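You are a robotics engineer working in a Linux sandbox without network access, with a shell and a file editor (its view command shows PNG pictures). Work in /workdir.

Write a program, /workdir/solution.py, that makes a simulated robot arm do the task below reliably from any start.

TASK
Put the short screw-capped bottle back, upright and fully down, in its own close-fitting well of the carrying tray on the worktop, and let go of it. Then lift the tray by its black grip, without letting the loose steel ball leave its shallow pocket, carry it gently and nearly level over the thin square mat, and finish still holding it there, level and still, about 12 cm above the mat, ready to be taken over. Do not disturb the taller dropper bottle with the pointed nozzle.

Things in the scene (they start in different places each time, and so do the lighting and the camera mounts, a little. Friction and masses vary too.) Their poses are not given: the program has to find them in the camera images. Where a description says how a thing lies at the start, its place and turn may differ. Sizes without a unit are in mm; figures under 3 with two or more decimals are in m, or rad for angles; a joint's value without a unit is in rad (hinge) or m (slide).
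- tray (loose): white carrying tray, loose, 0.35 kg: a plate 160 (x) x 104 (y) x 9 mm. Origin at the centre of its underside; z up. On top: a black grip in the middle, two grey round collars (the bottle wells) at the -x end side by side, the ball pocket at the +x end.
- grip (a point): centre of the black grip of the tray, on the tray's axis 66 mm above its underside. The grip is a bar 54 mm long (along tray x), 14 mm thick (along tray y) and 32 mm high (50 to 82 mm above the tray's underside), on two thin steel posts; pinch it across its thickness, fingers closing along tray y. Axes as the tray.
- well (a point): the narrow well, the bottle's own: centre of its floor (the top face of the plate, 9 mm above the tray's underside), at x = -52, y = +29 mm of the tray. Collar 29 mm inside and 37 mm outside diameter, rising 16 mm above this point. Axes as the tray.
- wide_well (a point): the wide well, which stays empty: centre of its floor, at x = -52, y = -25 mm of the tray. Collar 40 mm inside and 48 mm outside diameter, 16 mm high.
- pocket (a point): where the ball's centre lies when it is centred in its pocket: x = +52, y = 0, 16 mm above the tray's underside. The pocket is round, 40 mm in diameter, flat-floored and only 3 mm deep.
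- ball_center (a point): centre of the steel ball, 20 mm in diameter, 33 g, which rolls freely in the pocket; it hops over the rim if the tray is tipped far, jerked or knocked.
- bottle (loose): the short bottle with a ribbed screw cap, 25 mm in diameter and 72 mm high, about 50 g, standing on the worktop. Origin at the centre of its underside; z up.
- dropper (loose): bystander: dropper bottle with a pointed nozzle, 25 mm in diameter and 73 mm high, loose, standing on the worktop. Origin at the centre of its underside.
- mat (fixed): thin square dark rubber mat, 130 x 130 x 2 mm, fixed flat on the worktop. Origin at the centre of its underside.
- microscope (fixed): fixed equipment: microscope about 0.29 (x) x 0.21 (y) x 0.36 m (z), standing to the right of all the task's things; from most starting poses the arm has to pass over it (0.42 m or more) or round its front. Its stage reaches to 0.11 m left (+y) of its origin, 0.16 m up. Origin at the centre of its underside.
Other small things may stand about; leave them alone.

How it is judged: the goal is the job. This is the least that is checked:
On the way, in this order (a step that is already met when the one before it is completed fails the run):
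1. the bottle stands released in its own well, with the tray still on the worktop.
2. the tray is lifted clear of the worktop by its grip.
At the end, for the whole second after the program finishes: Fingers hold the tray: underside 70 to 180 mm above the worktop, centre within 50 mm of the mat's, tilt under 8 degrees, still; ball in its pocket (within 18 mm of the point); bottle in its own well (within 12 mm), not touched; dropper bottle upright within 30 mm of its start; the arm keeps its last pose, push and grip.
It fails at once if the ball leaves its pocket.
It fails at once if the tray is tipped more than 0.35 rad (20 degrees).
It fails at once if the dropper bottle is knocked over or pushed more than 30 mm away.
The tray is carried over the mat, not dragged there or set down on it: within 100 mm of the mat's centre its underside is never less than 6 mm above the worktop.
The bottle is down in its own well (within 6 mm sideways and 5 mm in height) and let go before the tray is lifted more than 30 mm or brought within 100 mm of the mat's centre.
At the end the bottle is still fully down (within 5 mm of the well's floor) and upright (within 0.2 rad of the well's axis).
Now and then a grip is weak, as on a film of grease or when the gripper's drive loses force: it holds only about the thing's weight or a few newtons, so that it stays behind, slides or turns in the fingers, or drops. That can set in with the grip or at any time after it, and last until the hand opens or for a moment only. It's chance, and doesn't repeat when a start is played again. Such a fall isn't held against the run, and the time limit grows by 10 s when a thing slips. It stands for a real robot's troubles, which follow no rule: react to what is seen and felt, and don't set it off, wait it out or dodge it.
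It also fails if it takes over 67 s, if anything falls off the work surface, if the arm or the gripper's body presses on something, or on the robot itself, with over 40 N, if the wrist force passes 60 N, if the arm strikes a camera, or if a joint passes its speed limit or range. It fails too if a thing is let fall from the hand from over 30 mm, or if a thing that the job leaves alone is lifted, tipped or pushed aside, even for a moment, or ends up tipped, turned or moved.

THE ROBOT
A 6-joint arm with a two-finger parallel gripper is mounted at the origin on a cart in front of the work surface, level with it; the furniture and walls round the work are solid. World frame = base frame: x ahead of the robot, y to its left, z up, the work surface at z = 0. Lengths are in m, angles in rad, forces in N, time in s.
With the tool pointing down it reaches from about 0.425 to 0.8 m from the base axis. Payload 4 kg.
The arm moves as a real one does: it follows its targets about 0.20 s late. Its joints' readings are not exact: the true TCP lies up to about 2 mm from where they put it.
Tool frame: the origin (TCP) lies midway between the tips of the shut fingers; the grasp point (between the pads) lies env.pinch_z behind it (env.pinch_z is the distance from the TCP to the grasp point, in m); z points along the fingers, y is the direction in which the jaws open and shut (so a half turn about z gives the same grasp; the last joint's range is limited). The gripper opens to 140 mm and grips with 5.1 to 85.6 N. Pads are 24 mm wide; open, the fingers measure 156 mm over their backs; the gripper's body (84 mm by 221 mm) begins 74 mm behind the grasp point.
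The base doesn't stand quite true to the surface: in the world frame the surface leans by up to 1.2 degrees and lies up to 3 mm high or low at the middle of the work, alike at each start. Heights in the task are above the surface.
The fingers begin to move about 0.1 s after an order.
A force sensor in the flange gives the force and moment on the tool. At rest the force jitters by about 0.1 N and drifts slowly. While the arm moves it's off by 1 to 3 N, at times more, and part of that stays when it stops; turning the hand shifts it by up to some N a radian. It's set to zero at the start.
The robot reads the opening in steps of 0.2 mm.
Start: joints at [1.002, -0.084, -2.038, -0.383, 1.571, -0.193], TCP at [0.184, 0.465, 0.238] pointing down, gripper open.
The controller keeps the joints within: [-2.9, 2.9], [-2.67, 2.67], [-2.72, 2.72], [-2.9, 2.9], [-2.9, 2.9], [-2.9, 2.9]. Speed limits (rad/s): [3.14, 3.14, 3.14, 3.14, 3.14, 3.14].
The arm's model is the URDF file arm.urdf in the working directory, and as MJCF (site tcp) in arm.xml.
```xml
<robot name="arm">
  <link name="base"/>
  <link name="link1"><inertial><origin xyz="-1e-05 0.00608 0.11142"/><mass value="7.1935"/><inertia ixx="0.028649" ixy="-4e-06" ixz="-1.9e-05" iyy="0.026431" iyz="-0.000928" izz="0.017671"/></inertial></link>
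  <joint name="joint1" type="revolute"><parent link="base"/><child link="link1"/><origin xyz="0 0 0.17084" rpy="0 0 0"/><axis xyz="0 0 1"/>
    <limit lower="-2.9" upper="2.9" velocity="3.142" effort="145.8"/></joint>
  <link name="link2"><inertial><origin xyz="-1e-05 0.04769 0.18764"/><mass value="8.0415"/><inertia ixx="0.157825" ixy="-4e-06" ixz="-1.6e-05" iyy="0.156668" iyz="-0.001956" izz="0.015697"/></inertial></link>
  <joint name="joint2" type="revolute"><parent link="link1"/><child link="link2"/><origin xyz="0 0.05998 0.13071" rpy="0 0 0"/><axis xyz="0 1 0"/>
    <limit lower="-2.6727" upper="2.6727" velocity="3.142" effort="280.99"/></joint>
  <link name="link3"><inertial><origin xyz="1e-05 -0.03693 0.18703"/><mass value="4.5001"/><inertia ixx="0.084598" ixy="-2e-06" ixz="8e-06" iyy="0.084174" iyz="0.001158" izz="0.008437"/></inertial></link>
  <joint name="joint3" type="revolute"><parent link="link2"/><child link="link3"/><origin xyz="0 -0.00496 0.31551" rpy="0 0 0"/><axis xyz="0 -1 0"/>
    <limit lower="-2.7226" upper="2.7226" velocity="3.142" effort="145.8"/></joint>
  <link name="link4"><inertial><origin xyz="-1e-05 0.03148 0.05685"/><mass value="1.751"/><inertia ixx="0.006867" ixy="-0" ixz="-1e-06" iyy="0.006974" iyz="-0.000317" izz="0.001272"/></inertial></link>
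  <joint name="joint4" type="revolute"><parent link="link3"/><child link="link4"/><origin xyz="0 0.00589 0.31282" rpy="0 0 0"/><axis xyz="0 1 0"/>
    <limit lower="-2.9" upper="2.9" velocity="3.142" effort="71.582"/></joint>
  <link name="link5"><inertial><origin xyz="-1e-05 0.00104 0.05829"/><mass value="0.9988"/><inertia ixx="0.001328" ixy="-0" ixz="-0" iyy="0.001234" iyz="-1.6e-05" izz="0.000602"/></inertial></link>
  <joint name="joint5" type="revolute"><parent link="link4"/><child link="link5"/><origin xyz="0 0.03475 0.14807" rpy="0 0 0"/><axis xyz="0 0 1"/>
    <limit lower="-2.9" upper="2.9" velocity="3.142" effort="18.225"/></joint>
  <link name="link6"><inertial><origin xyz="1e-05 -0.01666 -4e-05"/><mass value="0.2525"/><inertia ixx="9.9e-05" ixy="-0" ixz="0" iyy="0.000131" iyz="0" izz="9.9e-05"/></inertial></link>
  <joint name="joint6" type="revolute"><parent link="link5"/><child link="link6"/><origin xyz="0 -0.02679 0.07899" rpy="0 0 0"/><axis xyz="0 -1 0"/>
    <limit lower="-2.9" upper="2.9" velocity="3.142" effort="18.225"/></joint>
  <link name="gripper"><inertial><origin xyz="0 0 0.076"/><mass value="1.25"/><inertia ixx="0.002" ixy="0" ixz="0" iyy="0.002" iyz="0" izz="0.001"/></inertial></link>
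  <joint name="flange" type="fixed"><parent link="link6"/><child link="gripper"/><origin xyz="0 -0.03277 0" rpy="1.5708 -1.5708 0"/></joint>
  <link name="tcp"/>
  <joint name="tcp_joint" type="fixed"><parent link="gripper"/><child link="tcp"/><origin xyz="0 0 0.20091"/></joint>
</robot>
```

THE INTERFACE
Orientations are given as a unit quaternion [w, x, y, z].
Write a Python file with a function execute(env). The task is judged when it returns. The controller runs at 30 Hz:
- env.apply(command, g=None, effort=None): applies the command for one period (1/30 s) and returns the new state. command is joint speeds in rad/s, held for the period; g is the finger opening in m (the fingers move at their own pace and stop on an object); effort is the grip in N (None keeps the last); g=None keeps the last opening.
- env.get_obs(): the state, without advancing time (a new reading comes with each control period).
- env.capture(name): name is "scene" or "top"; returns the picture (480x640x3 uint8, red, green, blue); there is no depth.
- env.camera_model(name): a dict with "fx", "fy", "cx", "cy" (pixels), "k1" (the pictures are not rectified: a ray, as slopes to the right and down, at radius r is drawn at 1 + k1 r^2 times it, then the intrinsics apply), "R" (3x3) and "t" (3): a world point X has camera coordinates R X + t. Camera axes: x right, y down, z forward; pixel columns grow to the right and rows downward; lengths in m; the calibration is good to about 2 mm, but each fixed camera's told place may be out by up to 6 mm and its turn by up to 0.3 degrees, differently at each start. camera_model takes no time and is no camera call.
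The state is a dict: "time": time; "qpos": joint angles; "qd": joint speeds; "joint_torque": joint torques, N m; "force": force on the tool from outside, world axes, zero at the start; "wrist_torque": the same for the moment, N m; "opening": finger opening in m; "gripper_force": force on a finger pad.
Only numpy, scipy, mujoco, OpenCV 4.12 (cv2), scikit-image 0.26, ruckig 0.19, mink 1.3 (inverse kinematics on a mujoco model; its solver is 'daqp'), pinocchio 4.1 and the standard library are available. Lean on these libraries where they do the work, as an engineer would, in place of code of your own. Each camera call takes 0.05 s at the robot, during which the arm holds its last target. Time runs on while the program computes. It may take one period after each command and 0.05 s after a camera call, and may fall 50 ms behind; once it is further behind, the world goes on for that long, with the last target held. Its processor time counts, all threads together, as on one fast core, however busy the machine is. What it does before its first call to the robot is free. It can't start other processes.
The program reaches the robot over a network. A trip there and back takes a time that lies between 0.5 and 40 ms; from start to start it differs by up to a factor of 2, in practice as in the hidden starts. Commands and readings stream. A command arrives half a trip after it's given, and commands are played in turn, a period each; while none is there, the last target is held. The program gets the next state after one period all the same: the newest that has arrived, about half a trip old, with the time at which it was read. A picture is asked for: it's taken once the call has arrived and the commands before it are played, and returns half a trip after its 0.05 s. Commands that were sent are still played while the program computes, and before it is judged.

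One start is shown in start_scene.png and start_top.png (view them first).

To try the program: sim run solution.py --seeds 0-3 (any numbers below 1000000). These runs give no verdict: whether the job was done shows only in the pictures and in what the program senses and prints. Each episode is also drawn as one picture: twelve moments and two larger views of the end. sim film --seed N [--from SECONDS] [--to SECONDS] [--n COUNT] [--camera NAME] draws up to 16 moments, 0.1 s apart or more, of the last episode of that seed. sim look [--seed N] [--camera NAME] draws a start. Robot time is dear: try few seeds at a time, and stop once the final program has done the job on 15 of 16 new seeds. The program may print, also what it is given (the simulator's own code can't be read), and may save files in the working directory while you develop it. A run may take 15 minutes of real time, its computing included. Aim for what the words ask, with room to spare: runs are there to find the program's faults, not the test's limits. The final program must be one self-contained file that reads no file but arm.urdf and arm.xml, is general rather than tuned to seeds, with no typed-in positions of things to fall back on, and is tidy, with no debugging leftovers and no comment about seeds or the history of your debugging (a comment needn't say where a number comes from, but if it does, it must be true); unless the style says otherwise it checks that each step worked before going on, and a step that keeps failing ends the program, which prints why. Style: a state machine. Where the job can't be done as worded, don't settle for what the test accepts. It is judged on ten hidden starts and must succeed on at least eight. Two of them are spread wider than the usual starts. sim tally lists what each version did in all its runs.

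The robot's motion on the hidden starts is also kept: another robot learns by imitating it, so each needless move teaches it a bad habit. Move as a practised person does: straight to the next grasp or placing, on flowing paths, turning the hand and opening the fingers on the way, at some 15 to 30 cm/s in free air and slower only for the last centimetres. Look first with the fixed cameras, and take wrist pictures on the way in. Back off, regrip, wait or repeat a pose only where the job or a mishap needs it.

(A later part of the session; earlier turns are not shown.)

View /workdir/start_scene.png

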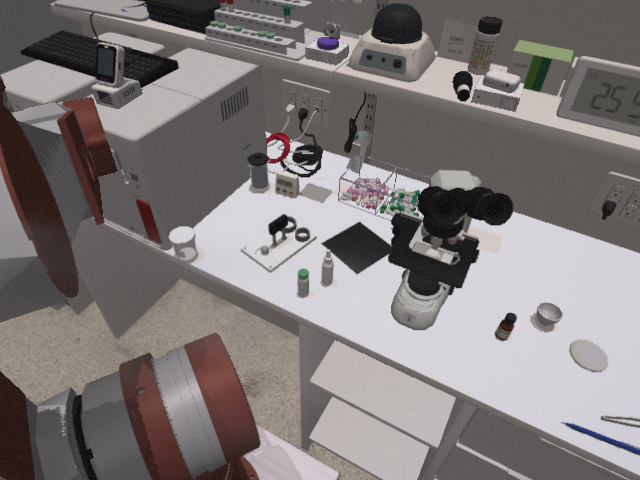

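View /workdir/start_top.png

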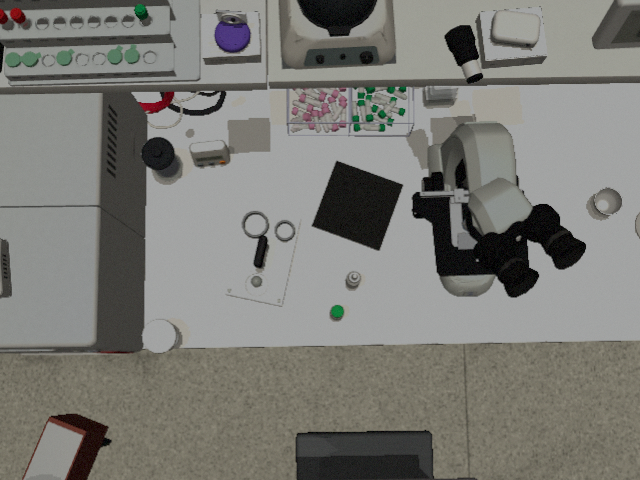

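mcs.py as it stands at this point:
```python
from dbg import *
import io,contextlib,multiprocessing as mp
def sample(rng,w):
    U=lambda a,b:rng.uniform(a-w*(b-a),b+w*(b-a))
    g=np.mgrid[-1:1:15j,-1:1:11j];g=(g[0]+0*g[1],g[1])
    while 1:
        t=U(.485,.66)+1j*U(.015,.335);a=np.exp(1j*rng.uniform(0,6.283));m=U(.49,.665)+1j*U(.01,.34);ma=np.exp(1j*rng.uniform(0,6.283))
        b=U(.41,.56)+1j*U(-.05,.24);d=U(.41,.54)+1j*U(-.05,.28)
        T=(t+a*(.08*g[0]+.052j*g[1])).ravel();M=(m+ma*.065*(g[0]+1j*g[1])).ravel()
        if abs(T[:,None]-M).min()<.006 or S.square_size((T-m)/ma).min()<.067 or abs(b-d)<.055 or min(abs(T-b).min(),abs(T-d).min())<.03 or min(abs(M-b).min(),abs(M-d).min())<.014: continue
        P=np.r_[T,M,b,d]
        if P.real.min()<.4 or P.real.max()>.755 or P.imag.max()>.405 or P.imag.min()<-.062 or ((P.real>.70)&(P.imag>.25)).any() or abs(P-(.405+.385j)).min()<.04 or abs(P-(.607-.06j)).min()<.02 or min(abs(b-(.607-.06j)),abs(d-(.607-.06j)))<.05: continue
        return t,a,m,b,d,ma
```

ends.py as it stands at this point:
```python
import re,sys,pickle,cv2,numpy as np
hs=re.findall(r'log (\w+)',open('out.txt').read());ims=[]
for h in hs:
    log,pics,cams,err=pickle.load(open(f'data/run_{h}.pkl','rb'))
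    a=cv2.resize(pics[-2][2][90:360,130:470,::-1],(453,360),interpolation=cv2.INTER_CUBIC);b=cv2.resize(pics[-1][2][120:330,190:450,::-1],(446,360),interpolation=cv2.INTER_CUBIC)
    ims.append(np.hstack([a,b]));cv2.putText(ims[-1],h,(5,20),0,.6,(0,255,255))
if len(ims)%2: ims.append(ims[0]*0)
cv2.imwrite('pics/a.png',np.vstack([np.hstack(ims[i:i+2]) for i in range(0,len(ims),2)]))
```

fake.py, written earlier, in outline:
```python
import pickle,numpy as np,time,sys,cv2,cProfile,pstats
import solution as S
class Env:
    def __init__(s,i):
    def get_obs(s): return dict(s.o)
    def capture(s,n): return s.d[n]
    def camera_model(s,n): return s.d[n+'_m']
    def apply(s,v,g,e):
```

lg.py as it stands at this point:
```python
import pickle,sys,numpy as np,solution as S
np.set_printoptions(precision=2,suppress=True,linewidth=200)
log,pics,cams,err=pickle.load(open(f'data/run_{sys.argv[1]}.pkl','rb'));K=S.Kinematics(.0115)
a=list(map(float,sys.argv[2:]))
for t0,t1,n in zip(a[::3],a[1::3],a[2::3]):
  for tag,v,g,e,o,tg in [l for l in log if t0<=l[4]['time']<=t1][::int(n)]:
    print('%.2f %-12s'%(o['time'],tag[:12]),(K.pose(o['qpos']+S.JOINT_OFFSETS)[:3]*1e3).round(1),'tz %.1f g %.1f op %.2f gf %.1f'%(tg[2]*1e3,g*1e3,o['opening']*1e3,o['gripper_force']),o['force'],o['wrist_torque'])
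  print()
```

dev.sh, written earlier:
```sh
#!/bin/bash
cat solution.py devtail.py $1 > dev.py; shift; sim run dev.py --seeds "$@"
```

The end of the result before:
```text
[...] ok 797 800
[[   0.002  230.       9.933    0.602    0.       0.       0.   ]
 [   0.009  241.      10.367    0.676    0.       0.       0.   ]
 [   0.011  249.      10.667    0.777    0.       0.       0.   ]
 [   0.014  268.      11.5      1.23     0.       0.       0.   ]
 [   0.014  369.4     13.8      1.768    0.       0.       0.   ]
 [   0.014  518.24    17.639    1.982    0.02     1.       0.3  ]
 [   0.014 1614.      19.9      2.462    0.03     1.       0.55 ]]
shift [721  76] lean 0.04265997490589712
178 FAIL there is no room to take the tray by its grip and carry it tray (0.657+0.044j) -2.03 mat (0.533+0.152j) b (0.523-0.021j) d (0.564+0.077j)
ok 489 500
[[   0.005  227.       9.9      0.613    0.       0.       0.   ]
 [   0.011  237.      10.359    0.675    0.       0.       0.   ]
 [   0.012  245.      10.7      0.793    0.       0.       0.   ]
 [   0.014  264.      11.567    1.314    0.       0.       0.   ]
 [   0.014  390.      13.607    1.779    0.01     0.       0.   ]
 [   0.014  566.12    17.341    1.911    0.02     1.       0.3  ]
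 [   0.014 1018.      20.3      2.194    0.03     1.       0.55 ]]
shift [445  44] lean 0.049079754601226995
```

```bash
cd /workdir && export OMP_NUM_THREADS=1; cat > t24.py <<'E'
from mcs import *
for k,W in[(17,.2),(332,.2),(233,.2),(505,0)]:
    t,a,m,b,d,ma=sample(np.random.default_rng(k),W)
    env=Env(4);J=S.Job(env);J.look();c=J.eye.camera;J.note_tray(t,a);J.cap_pixel=c.project(S.above(b,.071))
    J.bystander_pixels=np.array([c.project(S.above(d,.07))]);rm=J.room(.046,J.tray_parts());print(k,np.round([b,d],3))
    for lean in(.3,.55,.8,1.0,1.2):
        r=[]
        for s in(1,-1):
          for y in S.YAWS:
            p=J.pick_pose(S.Grasp(S.UP,s*lean,.054,y,s*lean),J.bottle_base());r.append((rm.clearance([p,p+[0,0,.045,0,0]]),p))
        cl,p=max(r,key=lambda x:x[0]);print('  ',lean,round(cl*1e3),p[3:],worst(rm,p),worst(rm,p+[0,0,.045,0,0]))
E
python t24.py
```

```bash
cd /workdir && export OMP_NUM_THREADS=1; ./dev.sh su_plain.py 100,31 | tee out.txt; python ends.py; python - <<'E'
from fake import *
r=[]
for i in range(32):
    env=Env(i);J=S.Job(env);J.look();r.append(J.bottle_base()[:2])
r=np.array(r);print(np.round(r[np.argsort(r[:,1])][:12]*1e3).astype(int).tolist())
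E
```

```text
17 [0.51 -0.058j 0.511+0.012j]
   0.3 -7 [-1.222 -0.3  ] [(2, 'stage', 'body'), (2, ('o', array([0.511, 0.012, 0.05 ])), 'bracket')] [(-7, 'stage', 'f1'), (6, 'foot', 'f1')]
   0.55 -3 [1.571 0.55 ] [(-3, ('o', array([0.511, 0.012, 0.05 ])), 'body'), (0, 'knob', 'body')] [(0, 'stage', 'f2'), (0, 'stage', 'f1')]
   0.8 -17 [-0.873 -0.8  ] [(-12, ('o', array([0.511, 0.012, 0.05 ])), 'body'), (-4, ('o', array([0.511, 0.012, 0.05 ])), 'f2')] [(-17, 'stage', 'f1'), (3, 'foot', 'f1')]
   1.0 -20 [-1.047 -1.   ] [(-20, 'cart', 'drum'), (-19, ('o', array([0.511, 0.012, 0.05 ])), 'body')] [(-12, 'stage', 'f1'), (6, ('o', array([0.511, 0.012, 0.05 ])), 'f2')]
   1.2 -18 [1.047 1.2  ] [(-18, ('o', array([0.511, 0.012, 0.05 ])), 'body'), (-16, ('o', array([0.511, 0.012, 0.05 ])), 'f2')] [(-13, 'stage', 'f1'), (-10, 'knob', 'body')]
332 [0.506-0.059j 0.43 +0.209j]
   0.3 -3 [-1.222 -0.3  ] [(2, 'stage', 'body'), (5, 'foot', 'f1')] [(-3, 'stage', 'f1'), (5, 'foot', 'f1')]
   0.55 0 [1.745 0.55 ] [(2, 'stage', 'bracket'), (8, 'foot', 'f2')] [(0, 'stage', 'f2'), (3, 'stage', 'f1')]
   0.8 0 [1.745 0.8  ] [(8, 'foot', 'f2'), (14, 'cab', 'link3')] [(0, 'stage', 'f2'), (2, 'stage', 'f1')]
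   1.0 0 [1.745 1.   ] [(4, ('o', array([0.506, 0.074, 0.039])), 'body'), (8, 'foot', 'f2')] [(0, 'stage', 'f2'), (3, 'stage', 'f1')]
   1.2 -16 [1.571 1.2  ] [(-16, ('o', array([0.506, 0.074, 0.039])), 'body'), (12, ('o', array([0.506, 0.074, 0.039])), 'bracket')] [(0, 'stage', 'f1'), (3, 'stage', 'f2')]
233 [0.538-0.058j 0.458+0.006j]
   0.3 -9 [-1.222 -0.3  ] [(-8, 'stage', 'body'), (-5, 'knob', 'body')] [(-9, 'stage', 'f1'), (6, 'foot', 'f1')]
   0.55 -2 [-1.571 -0.55 ] [(-2, ('o', array([0.458, 0.006, 0.05 ])), 'body'), (-1, 'knob', 'body')] [(-1, 'stage', 'f2'), (-1, 'stage', 'f1')]
   0.8 -10 [1.396 0.8  ] [(-10, ('o', array([0.458, 0.006, 0.05 ])), 'body'), (3, 'knob', 'body')] [(-6, 'stage', 'f1'), (3, 'stage', 'f2')]
   1.0 -10 [-1.92 -1.  ] [(1, 'knob', 'f2'), (2, 'knob', 'body')] [(-10, 'stage', 'f2'), (1, 'knob', 'f2')]
   1.2 -8 [1.396 1.2  ] [(-8, ('o', array([0.458, 0.006, 0.05 ])), 'body'), (-8, ('o', array([0.553, 0.098, 0.039])), 'body')] [(-5, 'stage', 'f1'), (5, 'stage', 'f2')]
505 [0.559-0.043j 0.45 +0.014j]
   0.3 -6 [-1.222 -0.3  ] [(0, 'stage', 'body'), (0, 'knob', 'f2')] [(-6, 'knob', 'f2'), (6, 'stage', 'f1')]
   0.55 -2 [2.094 0.55 ] [(2, 'knob', 'bracket'), (6, 'stage', 'body')] [(-2, 'knob', 'f1'), (1, 'stage', 'f2')]
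   0.8 -2 [2.269 0.8  ] [(2, ('o', array([0.45 , 0.014, 0.05 ])), 'body'), (10, 'knob', 'f1')] [(-2, 'stage', 'f2'), (2, 'knob', 'f1')]
   1.0 -12 [1.396 1.   ] [(-4, 'knob', 'f1'), (1, ('o', array([0.45 , 0.014, 0.05 ])), 'body')] [(-12, 'knob', 'f1'), (10, 'stage', 'f1')]
   1.2 -12 [-1.745 -1.2  ] [(-2, 'knob', 'f2'), (5, ('o', array([0.45 , 0.014, 0.05 ])), 'body')] [(-12, 'knob', 'f2'), (11, 'stage', 'f2')]
```

```text
seed 100: ran (20.33 s, 0.38 s of it while the program computed)
  peaks (forces smoothed over 0.04 s; joint_speed as a share of its limit): {'wrist_N': 6.72, 'joint_speed': 0.53}
  printed:
      touch -0.1 width 23.9
      touch 1.3 width 53.6
    DONE
    look@0.0 reach_bottle@0.1 grip_bottle@3.1 carry_bottle@3.5 insert@6.0 reach_tray@7.6 grip_tray@9.4 shift_tray@9.7 reach_tray@13.4 grip_tray@15.7 carry_tray@16.1
    log 3c07ff cam [ 2.3  -0.78  0.31  0.88  5.4   0.01] 4
seed 31: ran (20.1 s, 0.24 s of it while the program computed)
  peaks (forces smoothed over 0.04 s; joint_speed as a share of its limit): {'wrist_N': 6.69, 'joint_speed': 0.54}
  printed:
      touch -0.0 width 23.9
      touch 1.6 width 53.6
    DONE
    look@0.0 reach_bottle@0.1 grip_bottle@2.7 carry_bottle@3.2 insert@5.3 reach_tray@6.8 grip_tray@9.1 shift_tray@9.4 reach_tray@12.7 grip_tray@15.0 carry_tray@15.4
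    log ee28f2 cam [-0.98  3.65  0.56 -2.27 -0.66 -2.41] 4
seed 31 drawn, picture: /workdir/pics/film_87_31.png
seed 100 drawn, picture: /workdir/pics/film_87_100.png
2 run
[[521, -51], [443, -23], [458, -14], [453, -14], [506, -7], [428, -7], [456, -2], [424, -2], [433, 14], [500, 22], [468, 26], [527, 36]]
```

View /workdir/pics/a.png

```bash
cd /workdir && export OMP_NUM_THREADS=1; python lg.py 3c07ff 9.6 15.9 4 | cut -c1-110; awk 'length>120{print FNR": "length}' solution.py; sed -n '/^class State/,$p' solution.py | sed -n '1,60p;175,290p'
```

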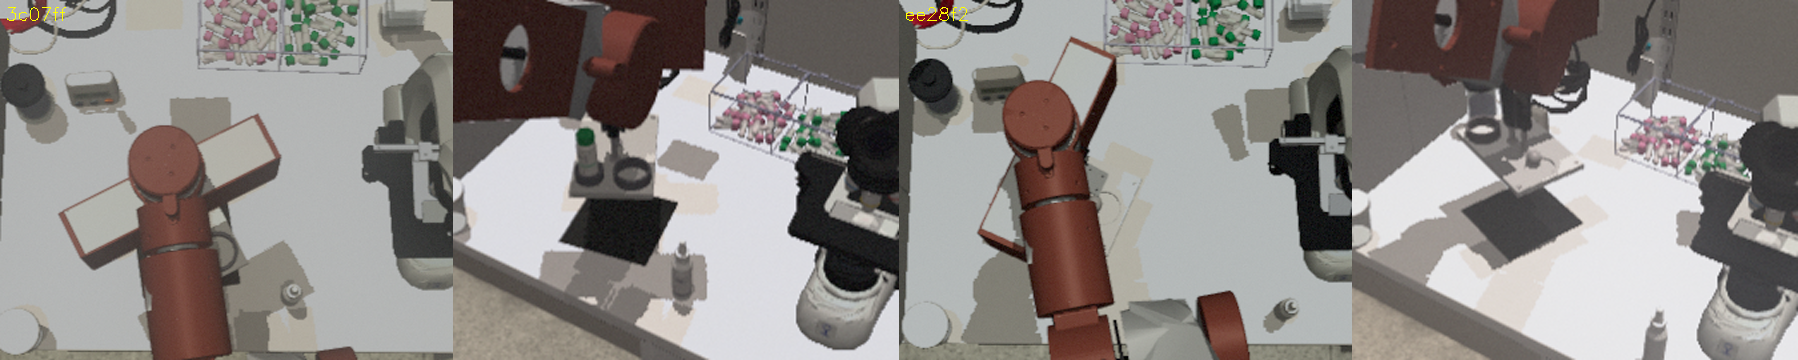

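```text
9.62 grip_tray    [553.2 317.7  62.3] tz 60.9 g 0.0 op 58.09 gf 0.0 [-0.13  0.25  0.51] [-0.   -0.   -0.01]
9.76 shift_tray   [553.3 317.8  62.1] tz 60.9 g 0.0 op 53.65 gf 60.0 [-1.99 -0.39  3.07] [-0.08  0.61  0.01]
9.89 shift_tray   [553.4 317.8  62.1] tz 61.3 g 0.0 op 53.65 gf 60.0 [-2.04 -0.74  5.19] [-0.07  0.77  0.02]
10.03 shift_tray   [553.4 317.8  62.1] tz 64.4 g 0.0 op 53.65 gf 60.0 [1.06 1.13 2.2 ] [ 0.24 -0.01  0.02]
10.16 shift_tray   [551.7 316.6  62.4] tz 70.0 g 0.0 op 53.65 gf 60.0 [ 0.34  0.22 -4.78] [ 0.06 -0.23  0.  ]
10.29 shift_tray   [550.8 316.3  66.4] tz 75.1 g 0.0 op 53.65 gf 60.0 [ 0.54  0.68 -6.28] [-0.06 -0.02  0.01]
10.43 shift_tray   [552.1 316.2  73.1] tz 77.4 g 0.0 op 53.65 gf 60.0 [-0.13  0.23 -4.68] [-0.02 -0.01  0.  ]
10.56 shift_tray   [553.  313.   76.9] tz 77.6 g 0.0 op 53.65 gf 60.0 [ 0.78  0.66 -4.36] [ 0.07 -0.09 -0.  ]
10.69 shift_tray   [552.1 303.7  76.6] tz 77.6 g 0.0 op 53.65 gf 60.0 [ 0.01  1.08 -6.  ] [ 0.03 -0.   -0.  ]
10.82 shift_tray   [552.9 289.5  77.1] tz 77.6 g 0.0 op 53.65 gf 60.0 [ 0.36  0.87 -4.03] [ 0.03 -0.04  0.  ]
10.96 shift_tray   [554.4 271.2  77.2] tz 77.6 g 0.0 op 53.65 gf 60.0 [-0.22  1.07 -4.28] [-0.   -0.02  0.01]
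11.09 shift_tray   [557.1 251.3  77.4] tz 77.6 g 0.0 op 53.65 gf 60.0 [ 0.32  0.97 -4.38] [-0.03 -0.03  0.  ]
11.22 shift_tray   [560.9 231.3  77.5] tz 77.6 g 0.0 op 53.65 gf 60.0 [ 0.43  1.01 -5.29] [-0.04 -0.04  0.01]
11.36 shift_tray   [565.8 211.6  77.5] tz 77.6 g 0.0 op 53.65 gf 60.0 [ 0.6   1.11 -4.92] [-0.03 -0.05  0.01]
11.49 shift_tray   [571.8 192.3  77.5] tz 77.6 g 0.0 op 53.65 gf 60.0 [ 2.23  1.5  -5.14] [-0.02 -0.05  0.01]
11.62 shift_tray   [579.  173.4  78.1] tz 77.6 g 0.0 op 53.65 gf 60.0 [ 0.3   1.94 -5.36] [ 0.   -0.03  0.01]
11.76 shift_tray   [587.7 155.   78.4] tz 77.6 g 0.0 op 53.65 gf 60.0 [ 1.94  1.48 -5.08] [-0.03 -0.04  0.02]
11.89 shift_tray   [597.2 136.9  78.2] tz 77.6 g 0.0 op 53.65 gf 60.0 [ 1.63  1.42 -5.6 ] [-0.01 -0.04  0.01]
12.03 shift_tray   [607.9 119.4  78.1] tz 77.6 g 0.0 op 53.65 gf 60.0 [ 2.09  2.28 -5.91] [-0.02 -0.06  0.02]
12.16 shift_tray   [618.8 103.5  78. ] tz 77.6 g 0.0 op 53.65 gf 60.0 [ 2.31  1.51 -3.99] [-0.05 -0.1   0.02]
12.29 shift_tray   [628.1  90.9  77.9] tz 76.7 g 0.0 op 53.65 gf 60.0 [ 1.9   1.62 -4.59] [-0.07 -0.1   0.02]
12.43 shift_tray   [634.6  82.8  76.9] tz 73.2 g 0.0 op 53.65 gf 60.0 [ 2.37  2.   -4.34] [-0.07 -0.12  0.03]
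12.56 shift_tray   [637.3  79.5  73.3] tz 68.9 g 0.0 op 53.65 gf 60.0 [ 2.44  2.12 -5.39] [-0.03 -0.08  0.02]
12.69 shift_tray   [638.2  78.8  69.1] tz 66.1 g 0.0 op 53.65 gf 60.0 [ 2.58  2.43 -5.35] [ 0.02 -0.07  0.02]
12.82 shift_tray   [638.9  78.6  66.5] tz 64.1 g 0.0 op 53.65 gf 60.0 [ 1.99  1.89 -5.33] [ 0.02 -0.08  0.02]
12.96 shift_tray   [639.3  78.4  64.6] tz 62.1 g 0.0 op 53.65 gf 60.0 [ 2.43  1.41 -5.16] [ 0.02 -0.07  0.02]
13.09 shift_tray   [639.3  78.3  62.6] tz 60.9 g 0.0 op 53.65 gf 60.0 [ 1.96  1.52 -4.71] [ 0.01 -0.05  0.02]
13.22 shift_tray   [639.9  78.2  61.9] tz 63.8 g 0.0 op 53.65 gf 60.0 [ 1.71  1.95 -1.87] [-0.02  0.15  0.01]
13.36 shift_tray   [640.1  78.2  62.2] tz 62.0 g 70.0 op 56.24 gf 0.0 [ 1.72  2.1  -0.31] [0.05 0.02 0.02]
13.49 reach_tray   [640.7  78.1  63.2] tz 62.0 g 70.0 op 69.00 gf 0.0 [2.48 1.9  0.79] [ 0.01 -0.    0.02]
13.62 reach_tray   [640.1  78.1  63.1] tz 67.1 g 70.0 op 69.93 gf 0.0 [ 2.07  1.9  -0.2 ] [ 0.02 -0.01  0.02]
13.76 reach_tray   [639.   78.1  68. ] tz 84.4 g 70.0 op 69.93 gf 0.0 [ 2.56  2.01 -0.97] [ 0.02 -0.01  0.01]
13.89 reach_tray   [639.2  78.1  83. ] tz 101.7 g 70.0 op 69.93 gf 0.0 [ 2.39  2.64 -0.56] [ 0.01 -0.    0.01]
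14.03 reach_tray   [640.8  78.1  99.5] tz 106.8 g 36.0 op 69.93 gf 0.0 [3.06 1.79 0.95] [ 0.01 -0.02  0.02]
14.16 reach_tray   [639.9  78.1 105. ] tz 106.8 g 36.0 op 56.24 gf 0.0 [ 2.11  1.57 -0.06] [ 0.01 -0.    0.03]
14.29 reach_tray   [639.   78.2 105.8] tz 106.8 g 36.0 op 37.74 gf 0.0 [ 1.63  0.83 -0.11] [ 0.   -0.    0.02]
14.43 reach_tray   [639.   78.1 106.6] tz 106.8 g 36.0 op 36.08 gf 0.0 [ 2.18  0.98 -0.24] [0.01 0.01 0.03]
14.56 reach_tray   [638.9  78.1 107. ] tz 106.8 g 36.0 op 36.08 gf 0.0 [1.25 0.05 0.21] [ 0.   -0.    0.01]
14.69 reach_tray   [638.4  78.1 106.8] tz 106.8 g 36.0 op 36.08 gf 0.0 [0.33 0.98 0.46] [0.   0.01 0.01]
14.82 reach_tray   [637.8  78.2 106.7] tz 106.8 g 36.0 op 36.08 gf 0.0 [-0.31  1.04  1.23] [ 0.    0.01 -0.  ]
14.96 reach_tray   [637.4  78.2 106.7] tz 106.8 g 36.0 op 36.08 gf 0.0 [-0.66  0.69  0.08] [-0.01  0.01 -0.  ]
15.09 reach_tray   [637.1  78.2 106.7] tz 106.8 g 36.0 op 36.08 gf 0.0 [-2.35 -0.61 -0.02] [-0.    0.02 -0.02]
15.22 reach_tray   [636.8  78.2 106.7] tz 105.7 g 36.0 op 36.08 gf 0.0 [-2.34 -0.98 -0.16] [-0.    0.02 -0.02]
15.36 reach_tray   [637.8  78.2 106.2] tz 93.6 g 36.0 op 36.08 gf 0.0 [-1.43  0.24  1.1 ] [-0.    0.02 -0.02]
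15.49 reach_tray   [638.2  78.3  95.4] tz 73.8 g 36.0 op 36.08 gf 0.0 [-2.26  0.59  0.86] [-0.02  0.01 -0.02]
15.62 reach_tray   [636.2  78.5  76.2] tz 61.7 g 36.0 op 36.08 gf 0.0 [-1.53  0.31 -0.72] [-0.01  0.03 -0.02]
15.76 grip_tray    [635.8  78.6  64.6] tz 60.6 g 30.0 op 36.08 gf 0.0 [-2.58  0.08 -0.59] [-0.02  0.03 -0.02]
15.89 grip_tray    [636.9  78.8  62.4] tz 60.6 g 18.0 op 29.79 gf 0.0 [-1.91  0.66  0.43] [-0.01  0.03 -0.02]

class State(enum.Enum):
    LOOK = "look at the worktop"
    REACH_BOTTLE = "reach for the bottle"
    GRIP_BOTTLE = "grip the bottle"
    CARRY_BOTTLE = "carry the bottle to the well"
    INSERT = "lower the bottle into the well"
    REACH_TRAY = "reach for the tray's grip"
    GRIP_TRAY = "grip the tray"
    SHIFT_TRAY = "shift the tray to where there is room for the hand"
    CARRY_TRAY = "carry the tray over the mat"
    PUT_BOTTLE_BACK = "put the bottle down for a new grip"
    PUT_TRAY_BACK = "put the tray down for a new grip"
    RIGHT_BOTTLE = "set the leaning bottle upright"
    LEAVE_BOTTLE = "leave the fallen bottle where it is easier to take"
    STEP_BACK = "step back for a clear view"
    DONE = "done"


class Job:
    """The state machine: each state is the method of its name and returns the next state."""

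    def __init__(self, env):
        self.env = env
        self.pinch_z = env.pinch_z
        self.arm = Arm(env)
        self.eye = HandEye(env.camera_model("top"))
        # Sightings are kept as pixels, so that they gain from each correction of the camera.
        self.cap_pixel = self.well_pixels = self.mat_pixels = self.microscope_pixel = self.bystander_pixels = None
        self.bottle_axis = UP
        self.bottle_rest = 0.0    # the height of what the bottle rests on
        self.place_turn = None    # the hand's yaw and pitch where it lets go of the bottle
        self.detour = None        # where the bottle's base goes, if not into the well
        self.base_in_hand = None  # the bottle's base from the grasp point, in hand axes
        self.picked_at = None     # the pose in which the thing in hand was gripped
        self.pinch = None         # how the tray's grip is taken
        self.tray_path = None     # the way on from there

    def run(self):
        state, tries = State.LOOK, collections.Counter()
        while state is not State.DONE:
            tries[state] += 1
            if tries[state] > MAX_TRIES:
                raise Failure(f"tried {MAX_TRIES} times to {state.value}")
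            state = getattr(self, state.name.lower())()

    def report(self, trouble, state):
        print(f"{self.arm.state['time']:.1f} s: {trouble}; will {state.value}")
        return state

    # ---- where things are

    def note_tray(self, centre, axis):
        self.well_pixels = self.eye.camera.project(above(centre + axis * np.array([WELL, WIDE_WELL]), COLLAR_TOP))

    def tray(self):
        """The tray's centre and unit x axis."""
        well, wide = self.eye.camera.locate(self.well_pixels, COLLAR_TOP)
        axis = np.exp(1j * np.angle((well - wide) / (WELL - WIDE_WELL)))
        return well - WELL * axis, axis

        yaws = np.angle(axis) + np.pi * np.arange(-2, 3)
        yaws = yaws[np.abs(yaws - np.angle(centre) + 0.18) < 2.85]
        options = itertools.product(yaws, leans)
        for yaw, lean in sorted(options, key=lambda o: abs(o[0] - self.arm.target[3]) + 5 * abs(o[1])):
            poses = (np.r_[above(centre - 0.002 * axis, height), yaw, lean] for height in (0.062, 0.070, 0.076))
            yield from itertools.islice((pose for pose in poses if room.standing_room(pose) >= 0.005), 1)

    def choose_tray_moves(self):
        """The pinch, the route to it, and the route on with the tray."""
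        centre, axis = self.tray()
        start, parts = self.arm.target, self.tray_parts(with_bottle=True)
        clear = self.well()[2] + BOTTLE_HEIGHT + self.pinch_z + 0.008
        for pinch, plan_onward in ((ACROSS, self.plan_to_mat), (LENGTHWISE, self.plan_shift)):
            room = self.room(max(pinch.opening, self.arm.opening), parts)
            for pose in itertools.islice(self.tray_grasps(room, centre, axis * pinch.direction, pinch.leans), 3):
                onward = plan_onward(self.room(pinch.widths[1], load=parts, picked_at=pose), pose)
                if onward.clearance >= 0.005:
                    route = plan_route(room, start, pose, FREE, max(clear - start[2], 0), clear - pose[2])
                    if route is not NO_ROUTE:
                        return pinch, route, onward
        raise Failure("there is no room to take the tray by its grip and carry it")

    def plan_shift(self, room, start):
        """The way to just over the nearest free spot at which the grip can be pinched across."""
        centre, axis = self.tray()
        corners, empty_room = self.mat_corners(), self.room(LENGTHWISE.opening)
        mat_edge = np.linspace(corners, np.roll(corners, 1), 20).reshape(-1, 1)
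        spots, turns = (a.ravel() for a in np.meshgrid(SPOTS, np.arange(-9, 10) * 0.2))
        axes = axis * np.exp(1j * turns)
        free = ((np.abs(spots - corners.mean()) > 0.115)
                & (off_plate(mat_edge, spots, axes).min(0) > 0.004)
                & (off_plate(self.bystanders()[:, None], spots, axes).min(0) > BYSTANDER_RADIUS + 0.004))
        order = np.argsort(25 * np.abs(spots - centre) + np.abs(turns))

        def goals():
            for k in order[free[order]]:
                place = above(flat(start) + spots[k] - centre, start[2] - surface(centre) + TRAY_HOVER)
                goal = np.r_[place, start[3] + turns[k], start[4]]
                if room.clearance([goal + [0, 0, 0.012, 0, 0]]) >= 0.008 and any(
                        empty_room.clearance([pose, pose + [0, 0, HOLD_HEIGHT, 0, 0]]) > 0.009
                        for pose in self.tray_grasps(empty_room, spots[k], axes[k], (0,))):
                    yield goal

        routes = (plan_route(room, start, goal, GENTLE, 0.008, 0.004, 0.6 * FEEL_SPEED)
                  for goal in itertools.islice(goals(), 0, 20, 5))
        return next((route for route in routes if route.clearance >= 0.005), NO_ROUTE)

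    def plan_to_mat(self, room, start):
        """The way to the hold over the mat, turning or shifting the tray only as room demands."""
        mat = self.mat()
        height = HOLD_HEIGHT + start[2] - surface(flat(start))

        def variants(distances, turns, weight):
            shifts = [0j, *np.outer(distances, np.exp(0.25j * np.pi * np.arange(8))).ravel()]
            return sorted(itertools.product(shifts, turns), key=lambda v: weight * abs(v[0]) + abs(v[1]))

        def holds():
            poses = (np.r_[above(mat + shift, height), start[3] + turn, start[4]]
                     for shift, turn in variants([0.01, 0.02, 0.03], np.arange(-8, 9) * 0.2, 60))
            return (pose for pose in poses if room.clearance([pose], floor=0.012) >= 0.012)

        def ways_out():
            # Under the shelf or the stage there is no headroom: the tray must first come out low.
            low = start + [0, 0, 0.015, 0, 0]
            for shift, turn in variants([0.02, 0.04, 0.06, 0.09], [0, 0.4, -0.4, 0.8, -0.8], 12):
                out = low + [shift.real, shift.imag, 0, turn, 0]
                column = np.linspace(out, out + [0, 0, height - out[2], 0, 0], 6)
                if (room.clearance(column, floor=0.009) >= 0.009
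                        and room.clearance(np.linspace(low, out, 8), floor=0.002) >= 0.002):
                    yield out

        best = NO_ROUTE
        for goal in itertools.islice(holds(), 0, 30, 6):
            routes = [best, plan_route(room, start, goal, GENTLE, 0.018, 0)]
            for out in itertools.islice(ways_out(), 3):
                if max(route.clearance for route in routes) >= 0.008:
                    break
                onward = plan_route(room, out, goal, GENTLE, 0.005, 0)
                if onward is not NO_ROUTE:
                    poses = overlap(arch(start, out, GENTLE, 0.01, 0, SHAPES[0], 0)[0], onward.poses, 9)
                    routes.append(onward._replace(poses=poses))
            best = max(routes, key=lambda route: route.clearance)
            if best.clearance >= 0.008:
                break
        return best

    @staticmethod
    def checked(route, where):
        if route is NO_ROUTE:
            raise Failure(f"there is no clear way {where}")
        return route

    def approach(self, route, goal, slipping=None):
        """Follow a route, registering the camera on the way in and steering to the goal as then seen."""
        cut = min(route.crossing.stop + 1, len(route.poses) - 8)
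        if not self.arm.follow(route.poses[:cut], slipping):
            return False
        self.register()
        rest = route.poses[cut:]
        blend = smoothstep(np.arange(1, len(rest) + 1) / min(len(rest), 8))
        return self.arm.follow(rest + np.outer(blend, goal() - rest[-1]), slipping)

    def set_down(self, speed):
        """Take the thing in hand back the way it came, and feel for the worktop: it may hang lower now."""
        arm, lowest = self.arm, self.picked_at[2]
        way = np.array(arm.trail[::-1])
        way[:, 2] = np.maximum(way[:, 2], min(lowest + 0.028, way[0, 2]))
        way = uniform_filter1d(np.vstack([way[:1].repeat(4, 0), way]), 9, axis=0, mode="nearest")
        moving = np.flatnonzero(np.abs(way - way[-1]).max(1) > 1e-4)
        if len(moving):
            arm.follow(way[:moving[-1] + 2], arm.empty)
        if not arm.empty():
            arm.feel_down(lowest, lowest + 0.0003, speed)

    # ---- states
```

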